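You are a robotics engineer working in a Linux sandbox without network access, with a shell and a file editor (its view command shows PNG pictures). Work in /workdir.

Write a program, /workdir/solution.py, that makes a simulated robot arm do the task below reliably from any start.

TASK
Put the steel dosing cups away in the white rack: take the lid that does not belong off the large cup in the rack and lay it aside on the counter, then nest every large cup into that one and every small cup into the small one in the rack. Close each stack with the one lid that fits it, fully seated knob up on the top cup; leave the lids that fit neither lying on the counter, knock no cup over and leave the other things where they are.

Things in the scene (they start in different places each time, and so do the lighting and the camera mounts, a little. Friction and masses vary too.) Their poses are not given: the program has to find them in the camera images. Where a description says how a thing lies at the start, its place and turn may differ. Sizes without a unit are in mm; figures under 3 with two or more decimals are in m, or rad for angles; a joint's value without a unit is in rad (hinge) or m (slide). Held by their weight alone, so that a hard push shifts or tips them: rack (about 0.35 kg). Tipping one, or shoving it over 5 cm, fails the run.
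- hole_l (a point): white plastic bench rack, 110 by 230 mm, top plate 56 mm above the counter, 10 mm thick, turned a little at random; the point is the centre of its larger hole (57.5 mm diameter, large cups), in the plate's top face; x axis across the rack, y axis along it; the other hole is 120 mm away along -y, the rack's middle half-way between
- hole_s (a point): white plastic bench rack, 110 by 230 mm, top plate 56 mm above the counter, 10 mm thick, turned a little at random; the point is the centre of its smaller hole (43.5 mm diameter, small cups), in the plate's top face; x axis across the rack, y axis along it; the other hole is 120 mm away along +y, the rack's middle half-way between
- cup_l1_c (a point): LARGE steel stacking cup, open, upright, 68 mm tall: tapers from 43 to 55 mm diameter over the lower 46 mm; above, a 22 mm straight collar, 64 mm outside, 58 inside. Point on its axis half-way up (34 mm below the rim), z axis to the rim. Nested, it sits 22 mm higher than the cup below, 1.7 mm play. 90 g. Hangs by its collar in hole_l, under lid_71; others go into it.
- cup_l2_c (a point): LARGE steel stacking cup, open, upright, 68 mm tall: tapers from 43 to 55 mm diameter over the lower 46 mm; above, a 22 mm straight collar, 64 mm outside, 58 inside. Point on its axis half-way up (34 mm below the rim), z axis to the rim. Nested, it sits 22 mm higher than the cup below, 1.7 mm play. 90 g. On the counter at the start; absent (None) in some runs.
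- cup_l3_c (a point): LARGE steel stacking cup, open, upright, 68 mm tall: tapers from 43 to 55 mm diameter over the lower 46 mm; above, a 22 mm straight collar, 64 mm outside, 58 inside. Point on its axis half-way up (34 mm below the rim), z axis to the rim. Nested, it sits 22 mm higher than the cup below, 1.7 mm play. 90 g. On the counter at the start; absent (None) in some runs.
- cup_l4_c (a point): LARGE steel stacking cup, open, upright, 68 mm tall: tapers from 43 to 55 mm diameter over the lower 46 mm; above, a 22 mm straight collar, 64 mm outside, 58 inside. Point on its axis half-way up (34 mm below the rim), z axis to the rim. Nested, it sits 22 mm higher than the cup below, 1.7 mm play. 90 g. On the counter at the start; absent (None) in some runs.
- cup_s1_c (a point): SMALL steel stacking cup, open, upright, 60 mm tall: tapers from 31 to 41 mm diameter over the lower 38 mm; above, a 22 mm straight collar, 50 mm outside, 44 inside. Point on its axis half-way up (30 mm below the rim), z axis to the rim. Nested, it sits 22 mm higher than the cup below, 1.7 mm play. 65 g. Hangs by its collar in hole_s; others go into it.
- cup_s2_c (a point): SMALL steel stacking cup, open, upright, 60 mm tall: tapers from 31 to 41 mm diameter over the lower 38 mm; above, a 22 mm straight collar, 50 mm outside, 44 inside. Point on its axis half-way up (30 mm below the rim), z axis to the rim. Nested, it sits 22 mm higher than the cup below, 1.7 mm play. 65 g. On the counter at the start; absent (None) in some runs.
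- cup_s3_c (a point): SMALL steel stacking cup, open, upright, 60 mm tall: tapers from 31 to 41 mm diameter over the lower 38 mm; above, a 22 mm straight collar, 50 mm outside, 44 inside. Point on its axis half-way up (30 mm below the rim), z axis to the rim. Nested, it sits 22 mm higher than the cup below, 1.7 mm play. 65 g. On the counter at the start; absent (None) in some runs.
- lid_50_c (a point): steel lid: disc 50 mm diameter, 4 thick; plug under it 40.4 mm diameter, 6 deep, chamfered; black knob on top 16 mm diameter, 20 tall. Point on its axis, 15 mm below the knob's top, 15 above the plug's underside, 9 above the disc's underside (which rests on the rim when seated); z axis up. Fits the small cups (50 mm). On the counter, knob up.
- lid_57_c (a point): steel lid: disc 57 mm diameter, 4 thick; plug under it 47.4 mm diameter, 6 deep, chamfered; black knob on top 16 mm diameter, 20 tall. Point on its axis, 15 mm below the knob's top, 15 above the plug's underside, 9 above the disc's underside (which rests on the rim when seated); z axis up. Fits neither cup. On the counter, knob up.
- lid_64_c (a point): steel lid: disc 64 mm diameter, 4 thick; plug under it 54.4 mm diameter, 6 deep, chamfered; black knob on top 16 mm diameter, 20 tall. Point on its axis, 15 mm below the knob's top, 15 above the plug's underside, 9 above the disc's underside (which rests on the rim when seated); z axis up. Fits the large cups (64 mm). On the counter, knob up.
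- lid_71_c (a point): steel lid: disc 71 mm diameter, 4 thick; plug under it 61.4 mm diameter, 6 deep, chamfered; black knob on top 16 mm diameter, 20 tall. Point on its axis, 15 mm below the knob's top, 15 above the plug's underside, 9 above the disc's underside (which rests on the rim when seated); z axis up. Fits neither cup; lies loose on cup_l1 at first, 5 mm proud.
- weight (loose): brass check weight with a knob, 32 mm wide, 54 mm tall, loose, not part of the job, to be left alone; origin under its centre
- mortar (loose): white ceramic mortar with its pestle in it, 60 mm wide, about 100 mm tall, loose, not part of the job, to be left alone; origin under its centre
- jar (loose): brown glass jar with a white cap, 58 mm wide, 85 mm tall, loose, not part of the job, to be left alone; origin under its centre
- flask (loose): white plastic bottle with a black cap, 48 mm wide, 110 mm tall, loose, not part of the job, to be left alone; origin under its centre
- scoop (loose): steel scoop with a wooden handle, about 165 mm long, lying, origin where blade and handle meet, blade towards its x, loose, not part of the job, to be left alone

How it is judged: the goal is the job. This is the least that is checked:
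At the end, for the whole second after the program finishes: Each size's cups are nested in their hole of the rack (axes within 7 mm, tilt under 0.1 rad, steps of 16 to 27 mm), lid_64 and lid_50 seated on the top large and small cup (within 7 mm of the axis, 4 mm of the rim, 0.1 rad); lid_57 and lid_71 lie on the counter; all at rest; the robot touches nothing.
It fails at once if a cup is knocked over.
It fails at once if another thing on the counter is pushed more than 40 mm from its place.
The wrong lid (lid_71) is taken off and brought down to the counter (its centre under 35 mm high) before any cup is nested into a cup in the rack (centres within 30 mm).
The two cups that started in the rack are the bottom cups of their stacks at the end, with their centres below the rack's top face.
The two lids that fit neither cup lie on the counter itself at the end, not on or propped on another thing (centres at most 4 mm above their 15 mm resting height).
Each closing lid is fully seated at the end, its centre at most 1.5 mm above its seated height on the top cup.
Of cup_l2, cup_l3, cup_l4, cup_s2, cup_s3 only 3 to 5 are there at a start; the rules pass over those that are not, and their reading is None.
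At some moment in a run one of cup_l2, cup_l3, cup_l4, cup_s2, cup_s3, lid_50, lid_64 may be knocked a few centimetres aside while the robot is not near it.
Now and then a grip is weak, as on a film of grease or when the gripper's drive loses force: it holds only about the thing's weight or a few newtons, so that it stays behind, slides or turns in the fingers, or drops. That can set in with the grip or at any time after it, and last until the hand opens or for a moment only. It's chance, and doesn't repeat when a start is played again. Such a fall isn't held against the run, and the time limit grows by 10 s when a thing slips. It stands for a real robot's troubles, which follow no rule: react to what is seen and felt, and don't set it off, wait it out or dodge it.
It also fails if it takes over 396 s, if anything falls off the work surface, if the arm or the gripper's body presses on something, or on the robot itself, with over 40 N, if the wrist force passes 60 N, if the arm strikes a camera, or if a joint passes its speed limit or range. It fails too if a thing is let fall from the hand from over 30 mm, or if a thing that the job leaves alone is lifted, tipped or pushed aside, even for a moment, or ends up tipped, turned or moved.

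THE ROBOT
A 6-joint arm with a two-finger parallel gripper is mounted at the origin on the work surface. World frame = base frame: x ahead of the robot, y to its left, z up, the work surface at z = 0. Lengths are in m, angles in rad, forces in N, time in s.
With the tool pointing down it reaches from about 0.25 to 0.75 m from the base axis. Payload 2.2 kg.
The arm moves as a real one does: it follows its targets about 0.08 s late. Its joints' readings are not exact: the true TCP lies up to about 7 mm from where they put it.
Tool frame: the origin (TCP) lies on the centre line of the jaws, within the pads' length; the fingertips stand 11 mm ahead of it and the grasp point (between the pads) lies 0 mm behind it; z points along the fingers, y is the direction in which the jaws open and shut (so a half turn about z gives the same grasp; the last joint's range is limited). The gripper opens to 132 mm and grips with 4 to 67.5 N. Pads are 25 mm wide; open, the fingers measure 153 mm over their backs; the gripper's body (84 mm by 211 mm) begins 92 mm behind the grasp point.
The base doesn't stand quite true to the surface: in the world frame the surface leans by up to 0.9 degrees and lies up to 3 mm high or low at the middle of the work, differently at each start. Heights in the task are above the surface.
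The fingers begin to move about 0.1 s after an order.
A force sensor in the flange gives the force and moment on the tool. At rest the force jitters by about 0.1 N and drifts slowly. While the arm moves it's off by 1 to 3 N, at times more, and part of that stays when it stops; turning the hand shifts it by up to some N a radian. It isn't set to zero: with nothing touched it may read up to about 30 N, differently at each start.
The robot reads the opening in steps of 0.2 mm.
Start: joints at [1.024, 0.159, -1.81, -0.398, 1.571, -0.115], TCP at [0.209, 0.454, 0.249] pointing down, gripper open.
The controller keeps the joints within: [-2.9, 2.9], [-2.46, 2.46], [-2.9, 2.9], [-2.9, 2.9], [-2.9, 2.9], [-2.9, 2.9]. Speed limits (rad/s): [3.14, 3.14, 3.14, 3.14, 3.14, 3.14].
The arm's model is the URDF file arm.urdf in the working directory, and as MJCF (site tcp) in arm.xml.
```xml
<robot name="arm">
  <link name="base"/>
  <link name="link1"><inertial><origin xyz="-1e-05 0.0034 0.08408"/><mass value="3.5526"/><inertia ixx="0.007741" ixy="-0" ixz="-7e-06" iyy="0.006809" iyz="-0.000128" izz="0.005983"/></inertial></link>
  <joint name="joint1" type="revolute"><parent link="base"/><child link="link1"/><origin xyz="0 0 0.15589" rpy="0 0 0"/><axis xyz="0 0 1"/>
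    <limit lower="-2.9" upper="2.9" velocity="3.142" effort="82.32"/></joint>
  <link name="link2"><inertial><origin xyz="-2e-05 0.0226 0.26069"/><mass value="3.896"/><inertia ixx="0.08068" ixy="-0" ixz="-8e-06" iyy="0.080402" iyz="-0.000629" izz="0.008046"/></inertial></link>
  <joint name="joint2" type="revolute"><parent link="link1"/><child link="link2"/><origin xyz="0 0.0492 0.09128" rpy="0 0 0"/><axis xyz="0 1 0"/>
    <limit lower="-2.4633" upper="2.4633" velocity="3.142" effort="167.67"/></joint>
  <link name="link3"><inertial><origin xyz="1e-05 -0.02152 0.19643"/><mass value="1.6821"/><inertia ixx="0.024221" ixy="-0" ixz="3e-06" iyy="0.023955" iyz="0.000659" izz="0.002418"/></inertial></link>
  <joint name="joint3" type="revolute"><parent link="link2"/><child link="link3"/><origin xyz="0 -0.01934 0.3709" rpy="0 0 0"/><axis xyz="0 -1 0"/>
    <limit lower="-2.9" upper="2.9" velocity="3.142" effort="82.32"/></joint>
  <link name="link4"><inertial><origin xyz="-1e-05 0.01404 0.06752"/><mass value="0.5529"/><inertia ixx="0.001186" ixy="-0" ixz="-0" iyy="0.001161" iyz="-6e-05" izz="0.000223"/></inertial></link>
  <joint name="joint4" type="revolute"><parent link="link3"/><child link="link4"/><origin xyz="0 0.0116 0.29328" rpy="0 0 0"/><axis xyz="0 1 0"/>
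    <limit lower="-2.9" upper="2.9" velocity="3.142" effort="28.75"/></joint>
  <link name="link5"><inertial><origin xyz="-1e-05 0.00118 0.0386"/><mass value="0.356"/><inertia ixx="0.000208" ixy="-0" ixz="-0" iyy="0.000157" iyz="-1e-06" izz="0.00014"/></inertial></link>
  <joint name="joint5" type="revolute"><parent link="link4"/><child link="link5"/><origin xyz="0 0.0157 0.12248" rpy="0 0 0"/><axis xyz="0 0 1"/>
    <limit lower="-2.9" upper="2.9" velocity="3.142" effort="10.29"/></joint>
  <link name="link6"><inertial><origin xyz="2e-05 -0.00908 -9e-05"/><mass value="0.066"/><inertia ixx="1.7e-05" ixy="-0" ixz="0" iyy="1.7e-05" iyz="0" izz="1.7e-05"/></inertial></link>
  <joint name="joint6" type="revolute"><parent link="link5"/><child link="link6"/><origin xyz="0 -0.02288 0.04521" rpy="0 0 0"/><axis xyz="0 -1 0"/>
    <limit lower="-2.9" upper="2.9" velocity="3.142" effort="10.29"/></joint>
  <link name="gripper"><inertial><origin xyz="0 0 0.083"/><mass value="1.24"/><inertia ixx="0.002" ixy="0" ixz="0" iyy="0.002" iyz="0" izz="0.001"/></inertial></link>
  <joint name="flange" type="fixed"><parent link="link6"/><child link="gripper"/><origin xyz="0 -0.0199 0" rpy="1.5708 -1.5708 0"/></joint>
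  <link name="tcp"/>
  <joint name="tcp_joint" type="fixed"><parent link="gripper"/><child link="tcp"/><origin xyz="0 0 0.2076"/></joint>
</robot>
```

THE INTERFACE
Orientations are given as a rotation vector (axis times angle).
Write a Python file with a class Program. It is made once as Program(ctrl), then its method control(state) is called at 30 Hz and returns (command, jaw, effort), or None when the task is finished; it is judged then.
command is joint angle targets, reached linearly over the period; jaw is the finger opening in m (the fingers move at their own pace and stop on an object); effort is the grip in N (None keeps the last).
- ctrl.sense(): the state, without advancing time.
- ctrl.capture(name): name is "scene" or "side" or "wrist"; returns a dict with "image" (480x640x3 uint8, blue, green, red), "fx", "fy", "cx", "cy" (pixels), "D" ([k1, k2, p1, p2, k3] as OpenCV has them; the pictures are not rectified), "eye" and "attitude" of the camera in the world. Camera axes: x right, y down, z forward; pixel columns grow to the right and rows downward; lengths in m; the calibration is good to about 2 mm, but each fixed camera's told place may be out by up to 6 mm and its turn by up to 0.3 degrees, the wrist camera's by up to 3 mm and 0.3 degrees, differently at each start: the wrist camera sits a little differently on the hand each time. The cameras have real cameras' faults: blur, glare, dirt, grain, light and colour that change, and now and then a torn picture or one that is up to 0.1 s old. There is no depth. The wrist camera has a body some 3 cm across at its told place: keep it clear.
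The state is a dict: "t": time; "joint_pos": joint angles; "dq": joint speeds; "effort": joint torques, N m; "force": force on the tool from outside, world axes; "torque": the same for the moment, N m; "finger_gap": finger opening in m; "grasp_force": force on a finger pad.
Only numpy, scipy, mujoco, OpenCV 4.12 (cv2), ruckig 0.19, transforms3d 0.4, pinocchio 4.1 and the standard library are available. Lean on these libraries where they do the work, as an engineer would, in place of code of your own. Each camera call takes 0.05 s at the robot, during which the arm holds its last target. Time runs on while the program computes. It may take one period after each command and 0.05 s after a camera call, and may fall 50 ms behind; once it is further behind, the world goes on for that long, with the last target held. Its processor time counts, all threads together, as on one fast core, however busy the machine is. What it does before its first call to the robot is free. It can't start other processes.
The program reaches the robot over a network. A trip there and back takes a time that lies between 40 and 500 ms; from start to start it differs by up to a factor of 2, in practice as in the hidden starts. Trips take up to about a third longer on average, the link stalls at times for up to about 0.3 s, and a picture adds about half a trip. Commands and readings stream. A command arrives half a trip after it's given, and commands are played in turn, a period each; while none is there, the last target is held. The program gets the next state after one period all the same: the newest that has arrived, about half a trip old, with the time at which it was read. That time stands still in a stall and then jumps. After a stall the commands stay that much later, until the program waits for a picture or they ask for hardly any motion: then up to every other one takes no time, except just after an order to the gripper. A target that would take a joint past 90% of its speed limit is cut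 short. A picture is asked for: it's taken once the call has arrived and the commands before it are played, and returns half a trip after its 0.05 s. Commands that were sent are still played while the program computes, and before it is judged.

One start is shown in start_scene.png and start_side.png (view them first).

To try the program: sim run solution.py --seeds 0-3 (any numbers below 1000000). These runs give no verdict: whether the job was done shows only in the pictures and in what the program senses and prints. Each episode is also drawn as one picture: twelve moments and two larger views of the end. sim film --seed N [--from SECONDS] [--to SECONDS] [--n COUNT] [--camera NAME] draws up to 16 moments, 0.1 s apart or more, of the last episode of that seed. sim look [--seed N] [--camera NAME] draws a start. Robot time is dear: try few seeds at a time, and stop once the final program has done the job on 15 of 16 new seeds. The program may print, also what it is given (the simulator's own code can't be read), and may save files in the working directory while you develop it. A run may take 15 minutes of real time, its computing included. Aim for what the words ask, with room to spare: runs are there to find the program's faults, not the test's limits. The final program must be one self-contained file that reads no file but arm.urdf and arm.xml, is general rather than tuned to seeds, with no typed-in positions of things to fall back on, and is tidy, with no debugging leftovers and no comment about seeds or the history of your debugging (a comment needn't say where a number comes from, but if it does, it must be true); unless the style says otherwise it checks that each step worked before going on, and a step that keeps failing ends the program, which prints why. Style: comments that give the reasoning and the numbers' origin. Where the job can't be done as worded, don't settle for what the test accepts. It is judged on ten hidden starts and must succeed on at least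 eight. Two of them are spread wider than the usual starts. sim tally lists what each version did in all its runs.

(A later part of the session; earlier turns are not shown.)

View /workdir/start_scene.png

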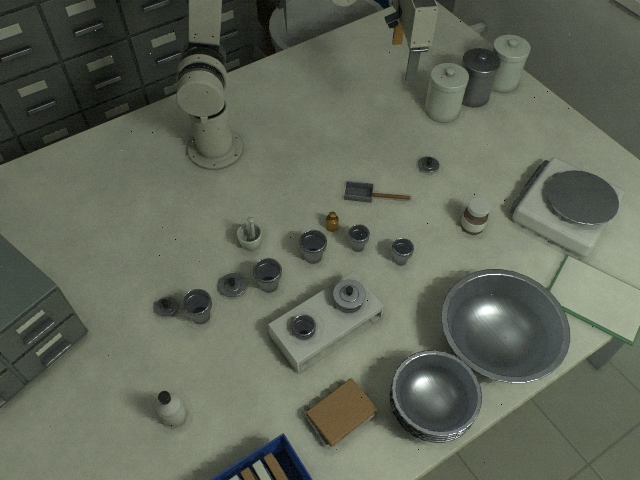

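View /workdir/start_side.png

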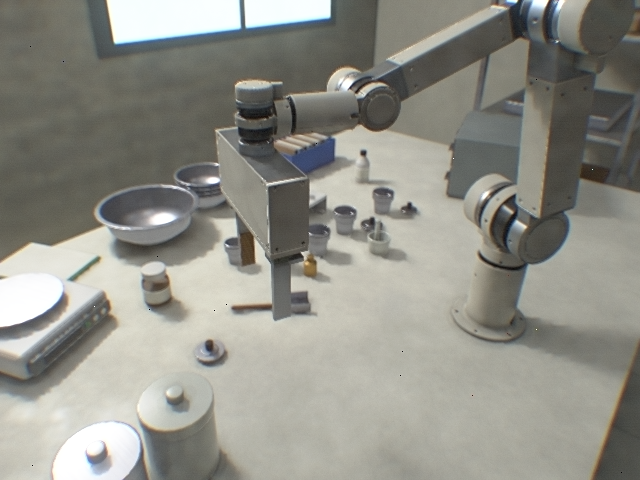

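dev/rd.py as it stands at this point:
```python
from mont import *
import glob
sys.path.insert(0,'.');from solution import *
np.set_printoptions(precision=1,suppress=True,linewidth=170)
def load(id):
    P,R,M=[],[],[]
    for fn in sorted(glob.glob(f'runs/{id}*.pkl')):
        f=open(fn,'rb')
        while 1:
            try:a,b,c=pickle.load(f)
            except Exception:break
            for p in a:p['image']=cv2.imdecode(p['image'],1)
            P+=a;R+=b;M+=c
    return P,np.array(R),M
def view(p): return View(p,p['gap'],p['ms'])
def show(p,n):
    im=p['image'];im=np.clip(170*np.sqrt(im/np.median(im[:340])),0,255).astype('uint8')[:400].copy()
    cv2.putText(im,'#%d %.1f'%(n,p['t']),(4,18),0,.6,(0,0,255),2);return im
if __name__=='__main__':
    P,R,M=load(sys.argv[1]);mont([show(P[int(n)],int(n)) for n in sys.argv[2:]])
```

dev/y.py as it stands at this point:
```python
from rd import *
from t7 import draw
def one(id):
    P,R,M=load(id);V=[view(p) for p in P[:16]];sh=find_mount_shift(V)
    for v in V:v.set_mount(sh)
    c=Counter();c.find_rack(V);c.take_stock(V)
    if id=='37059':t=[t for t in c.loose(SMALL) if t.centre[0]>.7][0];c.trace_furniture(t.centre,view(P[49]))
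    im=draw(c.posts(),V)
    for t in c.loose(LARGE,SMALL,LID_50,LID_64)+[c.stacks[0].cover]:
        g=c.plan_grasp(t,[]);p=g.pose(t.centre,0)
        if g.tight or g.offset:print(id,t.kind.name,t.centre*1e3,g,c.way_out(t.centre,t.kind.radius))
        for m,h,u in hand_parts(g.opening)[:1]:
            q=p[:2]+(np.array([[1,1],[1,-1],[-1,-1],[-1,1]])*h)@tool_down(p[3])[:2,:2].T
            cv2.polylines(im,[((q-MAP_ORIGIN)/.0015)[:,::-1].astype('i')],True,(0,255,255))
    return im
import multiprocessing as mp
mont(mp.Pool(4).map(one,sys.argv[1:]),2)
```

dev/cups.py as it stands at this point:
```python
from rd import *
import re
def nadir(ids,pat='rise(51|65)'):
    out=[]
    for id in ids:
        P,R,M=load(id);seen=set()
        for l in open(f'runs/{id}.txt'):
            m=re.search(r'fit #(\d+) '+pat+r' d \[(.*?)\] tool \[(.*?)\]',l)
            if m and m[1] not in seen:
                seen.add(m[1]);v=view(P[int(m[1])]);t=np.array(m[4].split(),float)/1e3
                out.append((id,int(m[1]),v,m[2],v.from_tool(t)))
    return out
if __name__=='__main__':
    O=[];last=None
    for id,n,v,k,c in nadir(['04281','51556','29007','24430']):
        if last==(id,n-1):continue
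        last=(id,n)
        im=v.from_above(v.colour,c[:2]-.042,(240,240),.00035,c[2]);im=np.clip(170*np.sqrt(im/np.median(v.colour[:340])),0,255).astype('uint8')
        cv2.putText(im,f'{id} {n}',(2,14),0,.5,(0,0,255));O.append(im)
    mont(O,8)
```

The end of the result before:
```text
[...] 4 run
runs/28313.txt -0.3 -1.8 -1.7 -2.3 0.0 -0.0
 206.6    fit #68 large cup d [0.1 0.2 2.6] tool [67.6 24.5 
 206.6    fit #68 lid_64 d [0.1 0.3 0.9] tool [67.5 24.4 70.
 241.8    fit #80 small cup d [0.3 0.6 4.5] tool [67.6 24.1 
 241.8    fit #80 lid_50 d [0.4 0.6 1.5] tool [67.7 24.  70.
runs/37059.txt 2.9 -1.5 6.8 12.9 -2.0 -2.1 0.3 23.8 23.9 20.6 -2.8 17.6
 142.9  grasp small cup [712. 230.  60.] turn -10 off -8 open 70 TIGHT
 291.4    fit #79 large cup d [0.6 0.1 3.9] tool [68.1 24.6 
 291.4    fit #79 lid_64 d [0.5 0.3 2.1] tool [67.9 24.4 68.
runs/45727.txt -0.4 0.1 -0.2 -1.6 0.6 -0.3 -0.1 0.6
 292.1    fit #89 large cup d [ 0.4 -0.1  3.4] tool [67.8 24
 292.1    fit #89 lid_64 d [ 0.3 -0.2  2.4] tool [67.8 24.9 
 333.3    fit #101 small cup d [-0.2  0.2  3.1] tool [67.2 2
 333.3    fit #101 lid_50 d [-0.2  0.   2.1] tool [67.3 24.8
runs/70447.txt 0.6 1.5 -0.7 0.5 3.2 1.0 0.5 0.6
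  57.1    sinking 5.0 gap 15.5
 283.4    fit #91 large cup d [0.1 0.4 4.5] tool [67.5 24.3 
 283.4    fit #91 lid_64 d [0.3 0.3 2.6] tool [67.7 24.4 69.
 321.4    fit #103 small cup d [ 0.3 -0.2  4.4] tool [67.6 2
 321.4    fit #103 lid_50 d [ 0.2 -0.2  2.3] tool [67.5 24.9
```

```bash
cd /workdir; dev/w 37059 108 195;  dev/w 37059 291 327;dev/w 45727 30 52; dev/w 70447 40 70|grep -v unc; cat > dev/y.py <<'E'
from rd import *
P,R,M=load('37059')
for a,b in((131.5,136),(176,183)):
  r=R[(R[:,0]>a)&(R[:,0]<b)][::6];print(np.c_[r[:,0],r[:,1:4]*1e3,r[:,5:9]*1e3,r[:,9:13]])
mont([show(p,i) for i,p in enumerate(P) if 125<p['t']<140 or 160<p['t']<195][:12])
E
python3 dev/y.py
```

View /workdir/m.png

```text
== 37059
 108.1    fit #33 large cup d [-0.4  0.1 -0.3] tool [67.1 24.7 75.3] m 0.82
 108.1 SAY 2 large cups are stacked plane [ 1.7 -4.2  6.6  1. ]
 110.6    fit #34 small cup d [ 0.9 -1.   4.1] tool [68.7 25.5 70.6] m 0.79
 111.2    fit #35 small cup d [ 0.9 -1.1  4.1] tool [68.7 25.5 70.6] m 0.81
 113.5  grasp small cup [578. 158.  60.] turn 0 off 0 open 70 
 116.2    fit #37 small cup d [ 1.1 -1.1  3.7] tool [68.4 26.2 60.8] m 0.90
 116.9    fit #38 small cup d [ 1.1 -1.2  3.9] tool [68.4 26.2 60.6] m 0.93
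 121.1    down to 58.2 v 20 touch None Fmax [0.8 0.9 0.6]
 125.0    sinking 0.0 gap 50.7
 131.9    sinking 0.0 gap 50.7
 135.2    down to 88.7 v 5 touch 103.6 Fmax [1.1 0.9 1.6]
 135.2    lower 6.8 gap 50.7
 139.8    fit #42 small cup d [-1.3  0.9  1.7] tool [65.7 24.2 74.3] m 0.97
 140.5    fit #43 small cup d [-1.4  0.9  1.8] tool [65.9 24.2 73.2] m 0.99
 140.5 SAY 2 small cups are stacked plane [ 1.6 -1.7  5.1  1.7]
 142.9  grasp small cup [712. 230.  60.] turn -10 off -8 open 70 TIGHT
 145.9    fit #45 small cup d [-0.5 -2.2 -1.2] tool [66.6 26.8 66.2] m 0.62
 146.5    fit #46 small cup d [-0.2 -2.2  1.8] tool [67.4 26.8 62.6] m 0.68
 164.7    down to 79.7 v 12 touch None Fmax [1.  1.  1.1]
 166.8    down to 56.7 v 20 touch None Fmax [0.6 1.  0.8]
 170.6    sinking 0.0 gap 50.1
 179.3    sinking 0.0 gap 49.9
 182.2    down to 111.2 v 5 touch 132.0 Fmax [ 2.   1.1 11.4]
 182.2    lower 12.9 gap 49.9
 186.8    fit #50 small cup d [ 0.1 -0.   1.6] tool [67.5 24.8 95.8] m 0.47
 187.4    fit #51 small cup d [ 0.1 -0.1  1.3] tool [67.6 24.9 95.8] m 0.48
 187.4 SAY the small cup doesn't show on its stack plane [ 1.9 -7.2  1.3  1.1]
 189.6    fit #52 large cup d [ 0.1 -0.1  0.2] tool [68.  25.1 73.8] m 0.86
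 190.2    fit #53 large cup d [ 0.1 -0.1  0.5] tool [67.7 25.1 74.5] m 0.81
 192.7  grasp large cup [354. 286.  68.] turn 0 off 0 open 84 
== 37059
 291.4    fit #79 large cup d [0.6 0.1 3.9] tool [68.1 24.6 71. ] m 0.65
 291.4    fit #79 lid_64 d [0.5 0.3 2.1] tool [67.9 24.4 68.9] m 0.47
 291.4 SAY the large cups are closed with lid_64 plane [ 1.9 -6.6  2.   1. ]
 294.0    fit #80 small cup d [-0.   0.1  0.2] tool [67.8 24.6 74.1] m 0.47
 294.0    fit #80 small cup d [ 9.9 -3.6  7.8] tool [78.2 25.9 44.4] m 0.50
 294.7    fit #81 small cup d [-0.   0.1  0.2] tool [67.8 24.6 74.1] m 0.48
 294.7    fit #81 small cup d [ 9.9 -3.6  7.7] tool [78.3 25.9 44.5] m 0.50
 297.1  grasp lid_50 [ 520. -476.   10.] turn 30 off 0 open 36 
 299.9    fit #83 lid_50 d [-0.8  1.2 -4.7] tool [ 66.8  23.8 163.1] m 0.46
 300.6    fit #84 lid_50 d [-0.9  1.3 -4.6] tool [ 66.4  23.6 164.3] m 0.45
 305.3    down to 27.4 v 5 touch 41.6 Fmax [ 1.8  2.1 10.2]
 306.0    feel_base 0.6 gap 0.9
 308.7    fit #85 lid_50 d [-0.9  1.  -0.6] tool [ 66.3  23.7 165. ] m 0.48
 309.4    fit #86 lid_50 d [-0.9  1.  -0.8] tool [ 66.3  23.8 165.2] m 0.48
 314.3    down to 26.6 v 20 touch None Fmax [0.8 0.9 0.7]
 318.2    sinking 0.0 gap 15.5
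 324.4    sinking 0.0 gap 15.5
 326.1    down to 113.1 v 5 touch 144.9 Fmax [ 2.3  8.3 28.7]
 326.1    lower 23.8 gap 15.7
 326.1 SAY the lid_50 stopped 24 mm too high; aiming again plane [ 1.9 -7.   2.3  1. ]
== 45727
  30.5  stock [('jar', 632, 382), ('small cup', 446, -236), ('small cup', 506, -425), ('lid_64', 446, -12), ('large cup', 453, 270), ('flask', 608, -424), ('large cup', 370, 432), ('mortar', 390, -133), ('lid_57', 626, 286), ('large cup', 570, 58), ('weight', 
  30.5 SAY on the counter: flask, jar, large cup, large cup, large cup, large cup, lid_50, lid_57, lid_64, mortar, small cup, small cup, weight plane [0. 0. 0.]
  43.9    unconfirmed #16 large cup [502.  50.  68.] shown 1.00 shade 0.95
  44.4    unconfirmed #17 large cup [502.  50.  68.] shown 1.00 shade 0.95
  44.4 SAY a large cup is no longer where it was plane [0. 0. 0.]
  51.8  stock [('jar', 632, 382), ('small cup', 446, -236), ('small cup', 506, -425), ('large cup', 453, 270), ('flask', 608, -424), ('large cup', 370, 432), ('mortar', 390, -133), ('lid_57', 626, 286), ('weight', 412, 113), ('lid_50', 370, -352), ('large cup'
  51.8 SAY on the counter: flask, jar, large cup, large cup, large cup, lid_50, lid_57, lid_64, mortar, small cup, small cup, weight plane [0. 0. 0.]
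== 70447
  41.6  grasp lid_71 [642. 136.  87.] turn 0 off 0 open 36 
  43.9    fit #17 lid_71 d [-0.1  0.8  3.6] tool [67.6 24.  60.9] m 0.45
  44.4    fit #18 lid_71 d [-0.1  0.8  3.6] tool [67.6 24.  60.9] m 0.46
  49.5    down to 112.6 v 5 touch 120.5 Fmax [2.6 0.8 8. ]
  50.2    feel_base 79.5 gap 0.9
  53.8    down to 105.5 v 20 touch None Fmax [1.  0.7 0.5]
  57.1    sinking 5.0 gap 15.5
  60.1    down to 105.5 v 5 touch 105.5 Fmax [0.8 0.8 2.9]
  61.9 SAY the grip on the lid_71 didn't hold plane [2.  1.7 1.7 0. ]
  64.1    fit #21 lid_71 d [0.2 0.1 0.2] tool [67.5 24.7 65.6] m 0.43
  64.5    fit #22 lid_71 d [0.2 0.1 0.2] tool [67.5 24.6 65.6] m 0.43
  68.5    down to 105.5 v 20 touch None Fmax [0.7 0.7 0.6]
[[ 131.9  574.9 -135.   156.7  574.7 -135.6  157.2   50.7    4.7   19.1   10.    15. ]
 [ 132.1  574.9 -135.   156.   574.7 -135.6  157.2   50.7    4.9   19.5   10.1   15. ]
 [ 132.3  574.9 -135.   150.7  574.7 -135.6  157.2   50.7    4.7   19.7   10.4   15. ]
 [ 132.5  574.9 -135.   144.7  574.8 -135.7  157.2   50.7    5.    19.9    9.8   15. ]
 [ 132.6  574.9 -135.   138.7  575.9 -136.1  157.4   50.7    4.4   20.1   10.6   15. ]
 [ 132.9  574.9 -135.   132.7  574.9 -135.8  148.5   50.7    5.3   19.8   10.7   15. ]
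 [ 133.1  574.9 -135.   126.7  574.9 -135.3  141.9   50.7    5.1   20.    11.    15. ]
 [ 133.3  574.9 -135.   120.7  574.9 -134.9  136.8   50.7    4.9   19.7   11.1   15. ]
 [ 133.5  574.9 -135.   114.7  575.  -134.9  131.6   50.7    5.    20.2   11.2   15. ]
 [ 133.7  574.9 -135.   108.7  574.9 -134.9  124.7   50.7    4.9   20.2   10.3   15. ]
 [ 133.9  574.9 -135.   104.5  574.9 -134.9  119.    50.7    4.2   19.8   11.1   15. ]
 [ 134.   574.9 -135.   103.4  574.9 -135.   115.6   50.7    4.9   19.8   10.6   15. ]
 [ 134.3  574.9 -135.   102.4  574.9 -134.9  107.1   50.7    5.9   19.1   10.7   15. ]
 [ 134.5  574.9 -135.   101.4  574.8 -134.9  104.1   50.7    5.1   19.9   11.    15. ]
 [ 134.7  574.9 -135.   107.   575.  -135.   103.4   50.7    5.    20.    11.3   15. ]
 [ 134.9  574.9 -135.   107.1  575.  -134.9  102.3   50.7    5.1   19.7   11.    15. ]
 [ 135.1  574.9 -135.   104.2  575.  -135.   101.2   50.7    4.8   19.7   11.2   15. ]
 [ 135.3  574.9 -135.   104.1  572.1 -134.   102.1   50.7    4.9   20.    10.3   15. ]
 [ 135.5  574.9 -135.   104.1  573.1 -134.3  103.8   50.7    4.8   19.2   10.1   15. ]
 [ 135.7  574.9 -135.   104.1  574.4 -134.7  104.7   50.7    5.    19.2   10.3   15. ]
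 [ 135.9  574.9 -135.   104.1  574.7 -134.8  105.    50.7    4.9   19.5   10.2   15. ]]
[[ 176.   684.6  -68.8  167.8  697.3   -2.6  164.3   49.9    4.4   19.1    9.1   14.9]
 [ 176.2  676.   -83.   159.9  692.   -27.8  167.    49.9    5.4   20.8   10.1   14.9]
 [ 176.4  671.5  -88.1  143.2  689.5  -48.1  167.9   49.9    5.1   20.9   10.6   14.9]
 [ 176.6  660.1  -99.8  135.5  681.3  -76.2  166.6   49.9    5.2   18.5   11.7   14.9]
 [ 176.8  649.5 -110.3  144.8  674.4  -85.4  156.8   49.9    5.    19.8   11.1   14.9]
 [ 177.   644.9 -114.4  162.1  669.1  -90.8  142.    49.9    4.8   19.7    9.5   14.9]
 [ 177.2  637.5 -120.1  176.6  657.1 -100.5  130.7   49.9    4.7   19.9    7.7   14.9]
 [ 177.4  616.5 -128.3  179.2  648.9 -112.2  147.8   49.9    5.2   20.     9.7   14.9]
 [ 177.6  590.8 -130.4  179.2  641.8 -115.8  167.3   49.9    5.    20.2   10.4   14.9]
 [ 177.8  569.5 -131.9  179.2  633.6 -123.8  181.8   49.9    6.4   21.    11.    14.9]
 [ 178.   565.8 -132.3  179.2  614.4 -129.   180.5   49.9    5.4   20.2    9.5   14.9]
 [ 178.2  565.8 -132.3  179.2  583.2 -131.2  180.5   49.9    4.9   19.7   10.3   14.9]
 [ 178.4  565.8 -132.3  179.2  567.  -132.5  180.7   49.9    4.7   20.1   10.8   14.9]
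 [ 178.6  565.8 -132.3  179.2  566.  -132.7  180.4   49.9    5.2   19.7   10.3   14.9]
 [ 179.4  565.8 -132.3  179.2  565.8 -132.6  179.9   49.9    5.4   19.7   10.3   14.9]
 [ 179.6  565.8 -132.3  177.1  565.8 -132.6  179.9   49.9    5.4   19.9   10.2   14.9]
 [ 179.8  565.8 -132.3  171.2  565.8 -132.6  179.9   49.9    5.4   19.8   10.2   14.9]
 [ 180.   565.8 -132.3  165.2  565.8 -132.6  179.9   49.9    5.    19.8   10.1   14.9]
 [ 180.2  565.8 -132.3  159.2  565.9 -132.7  176.8   49.9    4.9   19.7   10.4   14.9]
 [ 180.4  565.8 -132.3  153.2  565.6 -132.6  169.4   49.9    5.1   19.4   10.9   14.9]
 [ 180.6  565.8 -132.3  147.2  565.7 -132.6  163.5   49.9    5.4   19.6   10.4   14.9]
 [ 180.8  565.8 -132.3  141.2  565.7 -132.6  157.2   49.9    4.6   19.4   11.3   14.9]
 [ 181.   565.8 -132.3  135.2  565.7 -132.6  151.5   49.9    4.9   19.9   10.7   14.9]
 [ 181.2  565.8 -132.3  129.3  565.7 -132.6  145.5   49.9    5.2   19.7   11.    14.9]
 [ 181.4  565.8 -132.3  126.5  565.7 -132.5  140.2   49.9    5.2   20.2   11.    14.9]
 [ 181.6  565.8 -132.3  125.5  565.7 -132.5  133.7   49.9    5.2   20.    10.5   14.9]
 [ 181.8  565.8 -132.3  136.6  567.9 -133.2  130.7   49.9    5.7   19.3   19.6   15. ]
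 [ 182.   565.8 -132.3  135.   568.9 -133.6  130.    49.9    6.1   19.1   21.2   15. ]
 [ 182.2  565.8 -132.3  132.5  569.3 -133.7  129.8   49.9    6.6   19.1   21.5   15. ]
 [ 182.4  565.8 -132.3  132.5  564.3 -132.   131.3   49.9    6.4   19.8   13.4   15. ]
 [ 182.6  565.8 -132.3  132.5  564.3 -132.   131.3   49.9    6.8   19.3   12.4   15. ]
 [ 182.8  565.8 -132.3  132.5  564.5 -132.1  131.5   49.9    6.    19.8   11.1   15. ]
 [ 183.   565.8 -132.3  132.5  564.7 -132.2  131.6   49.9    5.8   19.8   10.7   15. ]]
```

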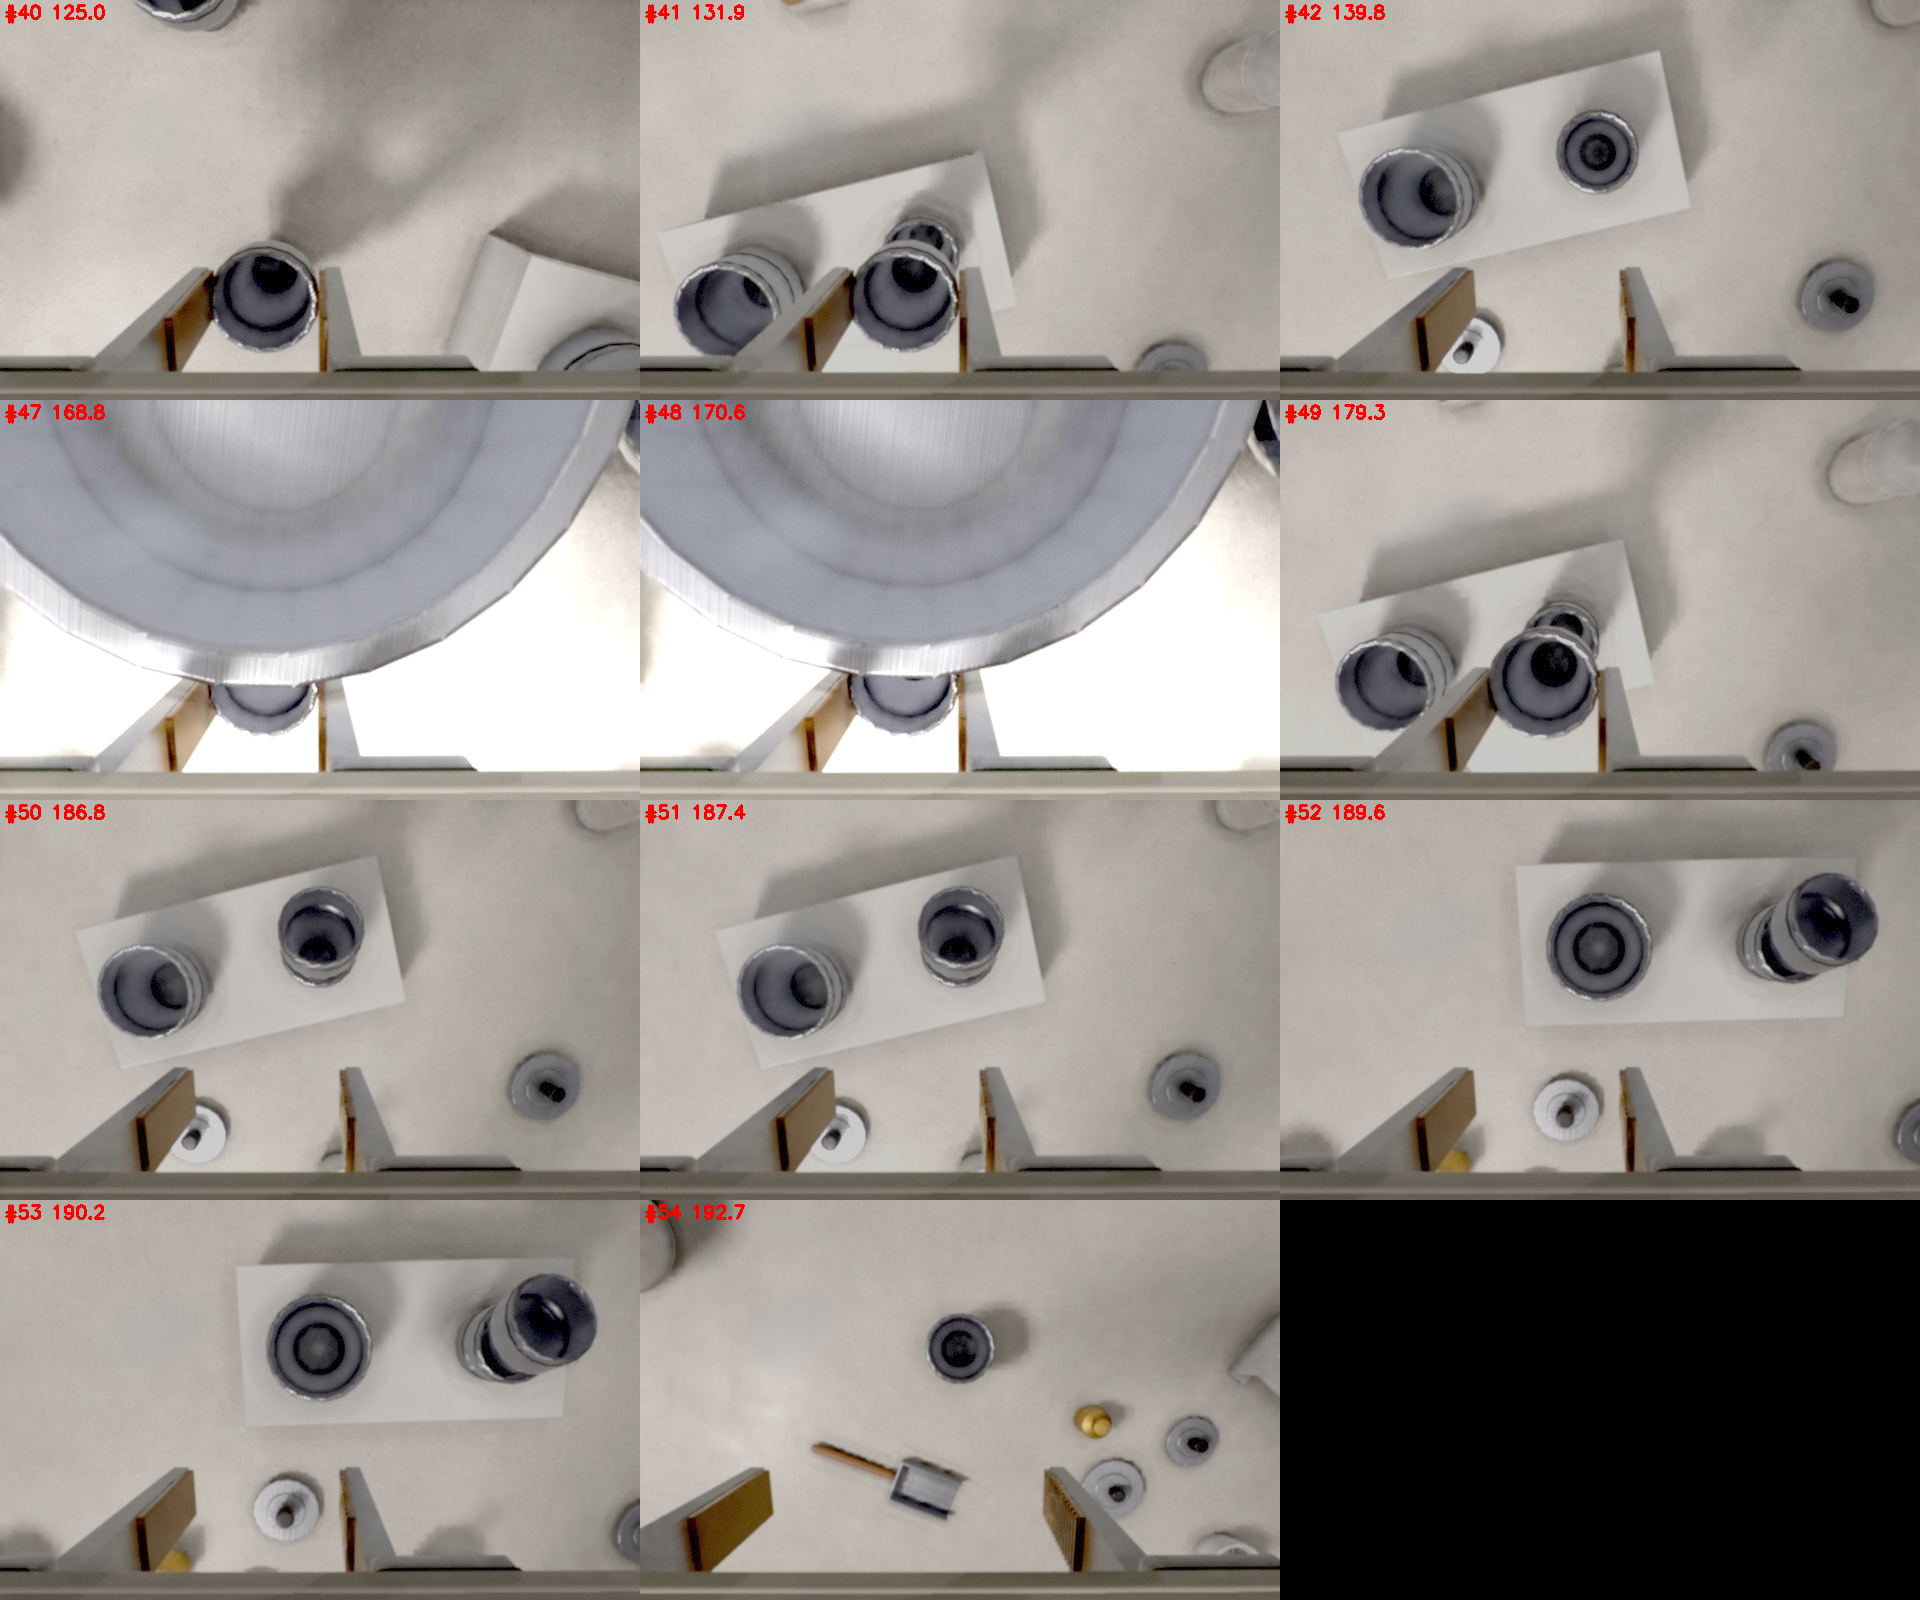

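```bash
cd /workdir; cat > dev/y.py <<'E'
from rd import *
import re
for id in('37059','70447'):
    P,R,M=load(id);L=open(f'runs/{id}.txt').read().split('\n');kind=None
    for l,nx in zip(L,L[1:]):
        if ' grasp ' in l:kind=LARGE if 'large' in l else SMALL if 'small' in l else LID_50
        m=re.match(r'\s*([\d.]+)\s+down to \S+ v 5 touch ([\d.]+)',l)
        if m:
            t=float(m[1]);r=R[(R[:,0]>t-1.3)&(R[:,0]<t+.3)];W=np.c_[r[:,9:12],r[:,14:17]];W=W-W[:12].mean(0);w=W[W[:,2]>max(2.5,.6*W[:,2].max())]
            if not len(w):continue
            w=w.mean(0);h=.2076+(.011 if 'feel_base' in nx else hang(kind));F,T=w[:3],w[3:]
            print(t,kind.name,nx[8:28],len(w),F,np.array([(-h*F[0]-T[1])/F[2],(T[0]-h*F[1])/F[2]])*1e3)
P,R,M=load('37059')
for n in(50,80,42):
    v=view(P[n]);rim=np.array([.5736,-.1341,.101 if n>42 else .079])
    print([((c-rim)*1e3).round().tolist()+[round(float(s),2)] for c,s in (v.fit_cup(SMALL,rim+.034*UP+.012*u) for u in spokes(8))])
E
python3 dev/y.py
```

```text
51.9 lid_50   feel_base 78.3 gap 6 [-2.7  0.2  9.3] [5.8 2.6]
68.8 lid_50   lower 2.9 gap 15.5 6 [-4.6 -0.2 20.5] [1.1 3.1]
102.8 large cup   lower -1.5 gap 64. 6 [-2.4  0.5 10. ] [18.5 14.4]
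182.2 small cup   lower 12.9 gap 49. 6 [ 1.5 -1.  10.1] [ 5.6 15.4]
215.9 large cup   lower -2.0 gap 64. 6 [-1.6  0.9  8.9] [ -3.7 -30.2]
247.0 large cup   lower -2.1 gap 64. 6 [-2.5  0.7  9.4] [ 15.4 -27.5]
263.3 lid_50   feel_base 2.0 gap  6 [-1.9  1.7 11.2] [-4.6  4.5]
286.1 lid_50   lower 0.3 gap 15.5 6 [-2.3  0.   9.4] [20.  10.9]
305.3 lid_50   feel_base 0.6 gap  6 [-1.6  1.8  8.6] [ 1.3 -3.4]
326.1 lid_50   lower 23.8 gap 15. 6 [-1.8 -6.7 24.7] [ 2.2 -0.5]
335.3 lid_50   lower 23.9 gap 15. 6 [-7.2  2.3 30.4] [ 6.4 -2.9]
345.3 lid_50   lower 20.6 gap 15. 6 [-7.3  3.7 30. ] [ 3.9 -2. ]
355.0 lid_50   lower -2.8 gap 15. 6 [-1.5  1.4  7.8] [-3.8  2.3]
374.3 lid_50   feel_base 0.8 gap  6 [-1.5  1.5  8.8] [-2.4 -8.4]
393.5 lid_50   lower 17.6 gap 15. 6 [-0.5  0.3  5.8] [-15.8 -31.7]
49.5 lid_50   feel_base 79.5 gap 6 [0.5 0.4 6.5] [  5.8 -12.3]
82.0 lid_50   lower 0.6 gap 15.5 6 [0.9 0.1 5.6] [-6.  -2.9]
111.2 large cup   lower 1.5 gap 64.8 6 [0.4 0.1 7.4] [ -3.8 -10.8]
159.6 large cup   lower -0.7 gap 63. 6 [ 0.  -0.   7.4] [  0.4 -25.2]
188.3 small cup   lower 0.5 gap 49.9 6 [1.8 0.1 2.7] [-95.3 -15.4]
214.8 small cup   lower 3.2 gap 50.1 6 [ 0.1 -0.2  7.8] [ 1.  14.3]
245.1 large cup   lower 1.0 gap 65.2 6 [-0.9 -0.2  8.7] [-0.5  5.7]
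260.3 lid_50   feel_base 0.4 gap  6 [-1.8 -1.1  9. ] [ 4.7 -0.4]
279.1 lid_50   lower 0.5 gap 15.5 6 [ 0.2 -0.1  6.7] [12.7  5.9]
296.4 lid_50   feel_base 2.6 gap  6 [-1.7  2.  10.7] [ 6.9 -0.4]
317.0 lid_50   lower 0.6 gap 15.5 6 [0.6 0.3 6.6] [ -8.8 -22.7]
[[11.0, -4.0, 27.0, 0.42], [6.0, -4.0, 49.0, 0.33], [1.0, 0.0, 16.0, 0.4], [1.0, -1.0, 12.0, 0.39], [2.0, -0.0, 10.0, 0.36], [0.0, -3.0, 34.0, 0.26], [8.0, -3.0, 41.0, 0.33], [11.0, -4.0, 27.0, 0.34]]
[[8.0, 3.0, 85.0, 0.33], [8.0, 3.0, 85.0, 0.31], [2.0, 0.0, 15.0, 0.42], [2.0, -1.0, 11.0, 0.33], [2.0, 0.0, 14.0, 0.36], [-5.0, -7.0, 94.0, 0.26], [8.0, -3.0, 41.0, 0.37], [5.0, -8.0, 86.0, 0.29]]
[[-0.0, -0.0, 24.0, 0.8], [0.0, 0.0, 24.0, 0.72], [-0.0, 0.0, 24.0, 0.8], [-0.0, 0.0, 24.0, 0.71], [-0.0, 0.0, 24.0, 0.79], [-0.0, -0.0, 24.0, 0.61], [-0.0, -0.0, 24.0, 0.78], [-0.0, -0.0, 24.0, 0.62]]
```

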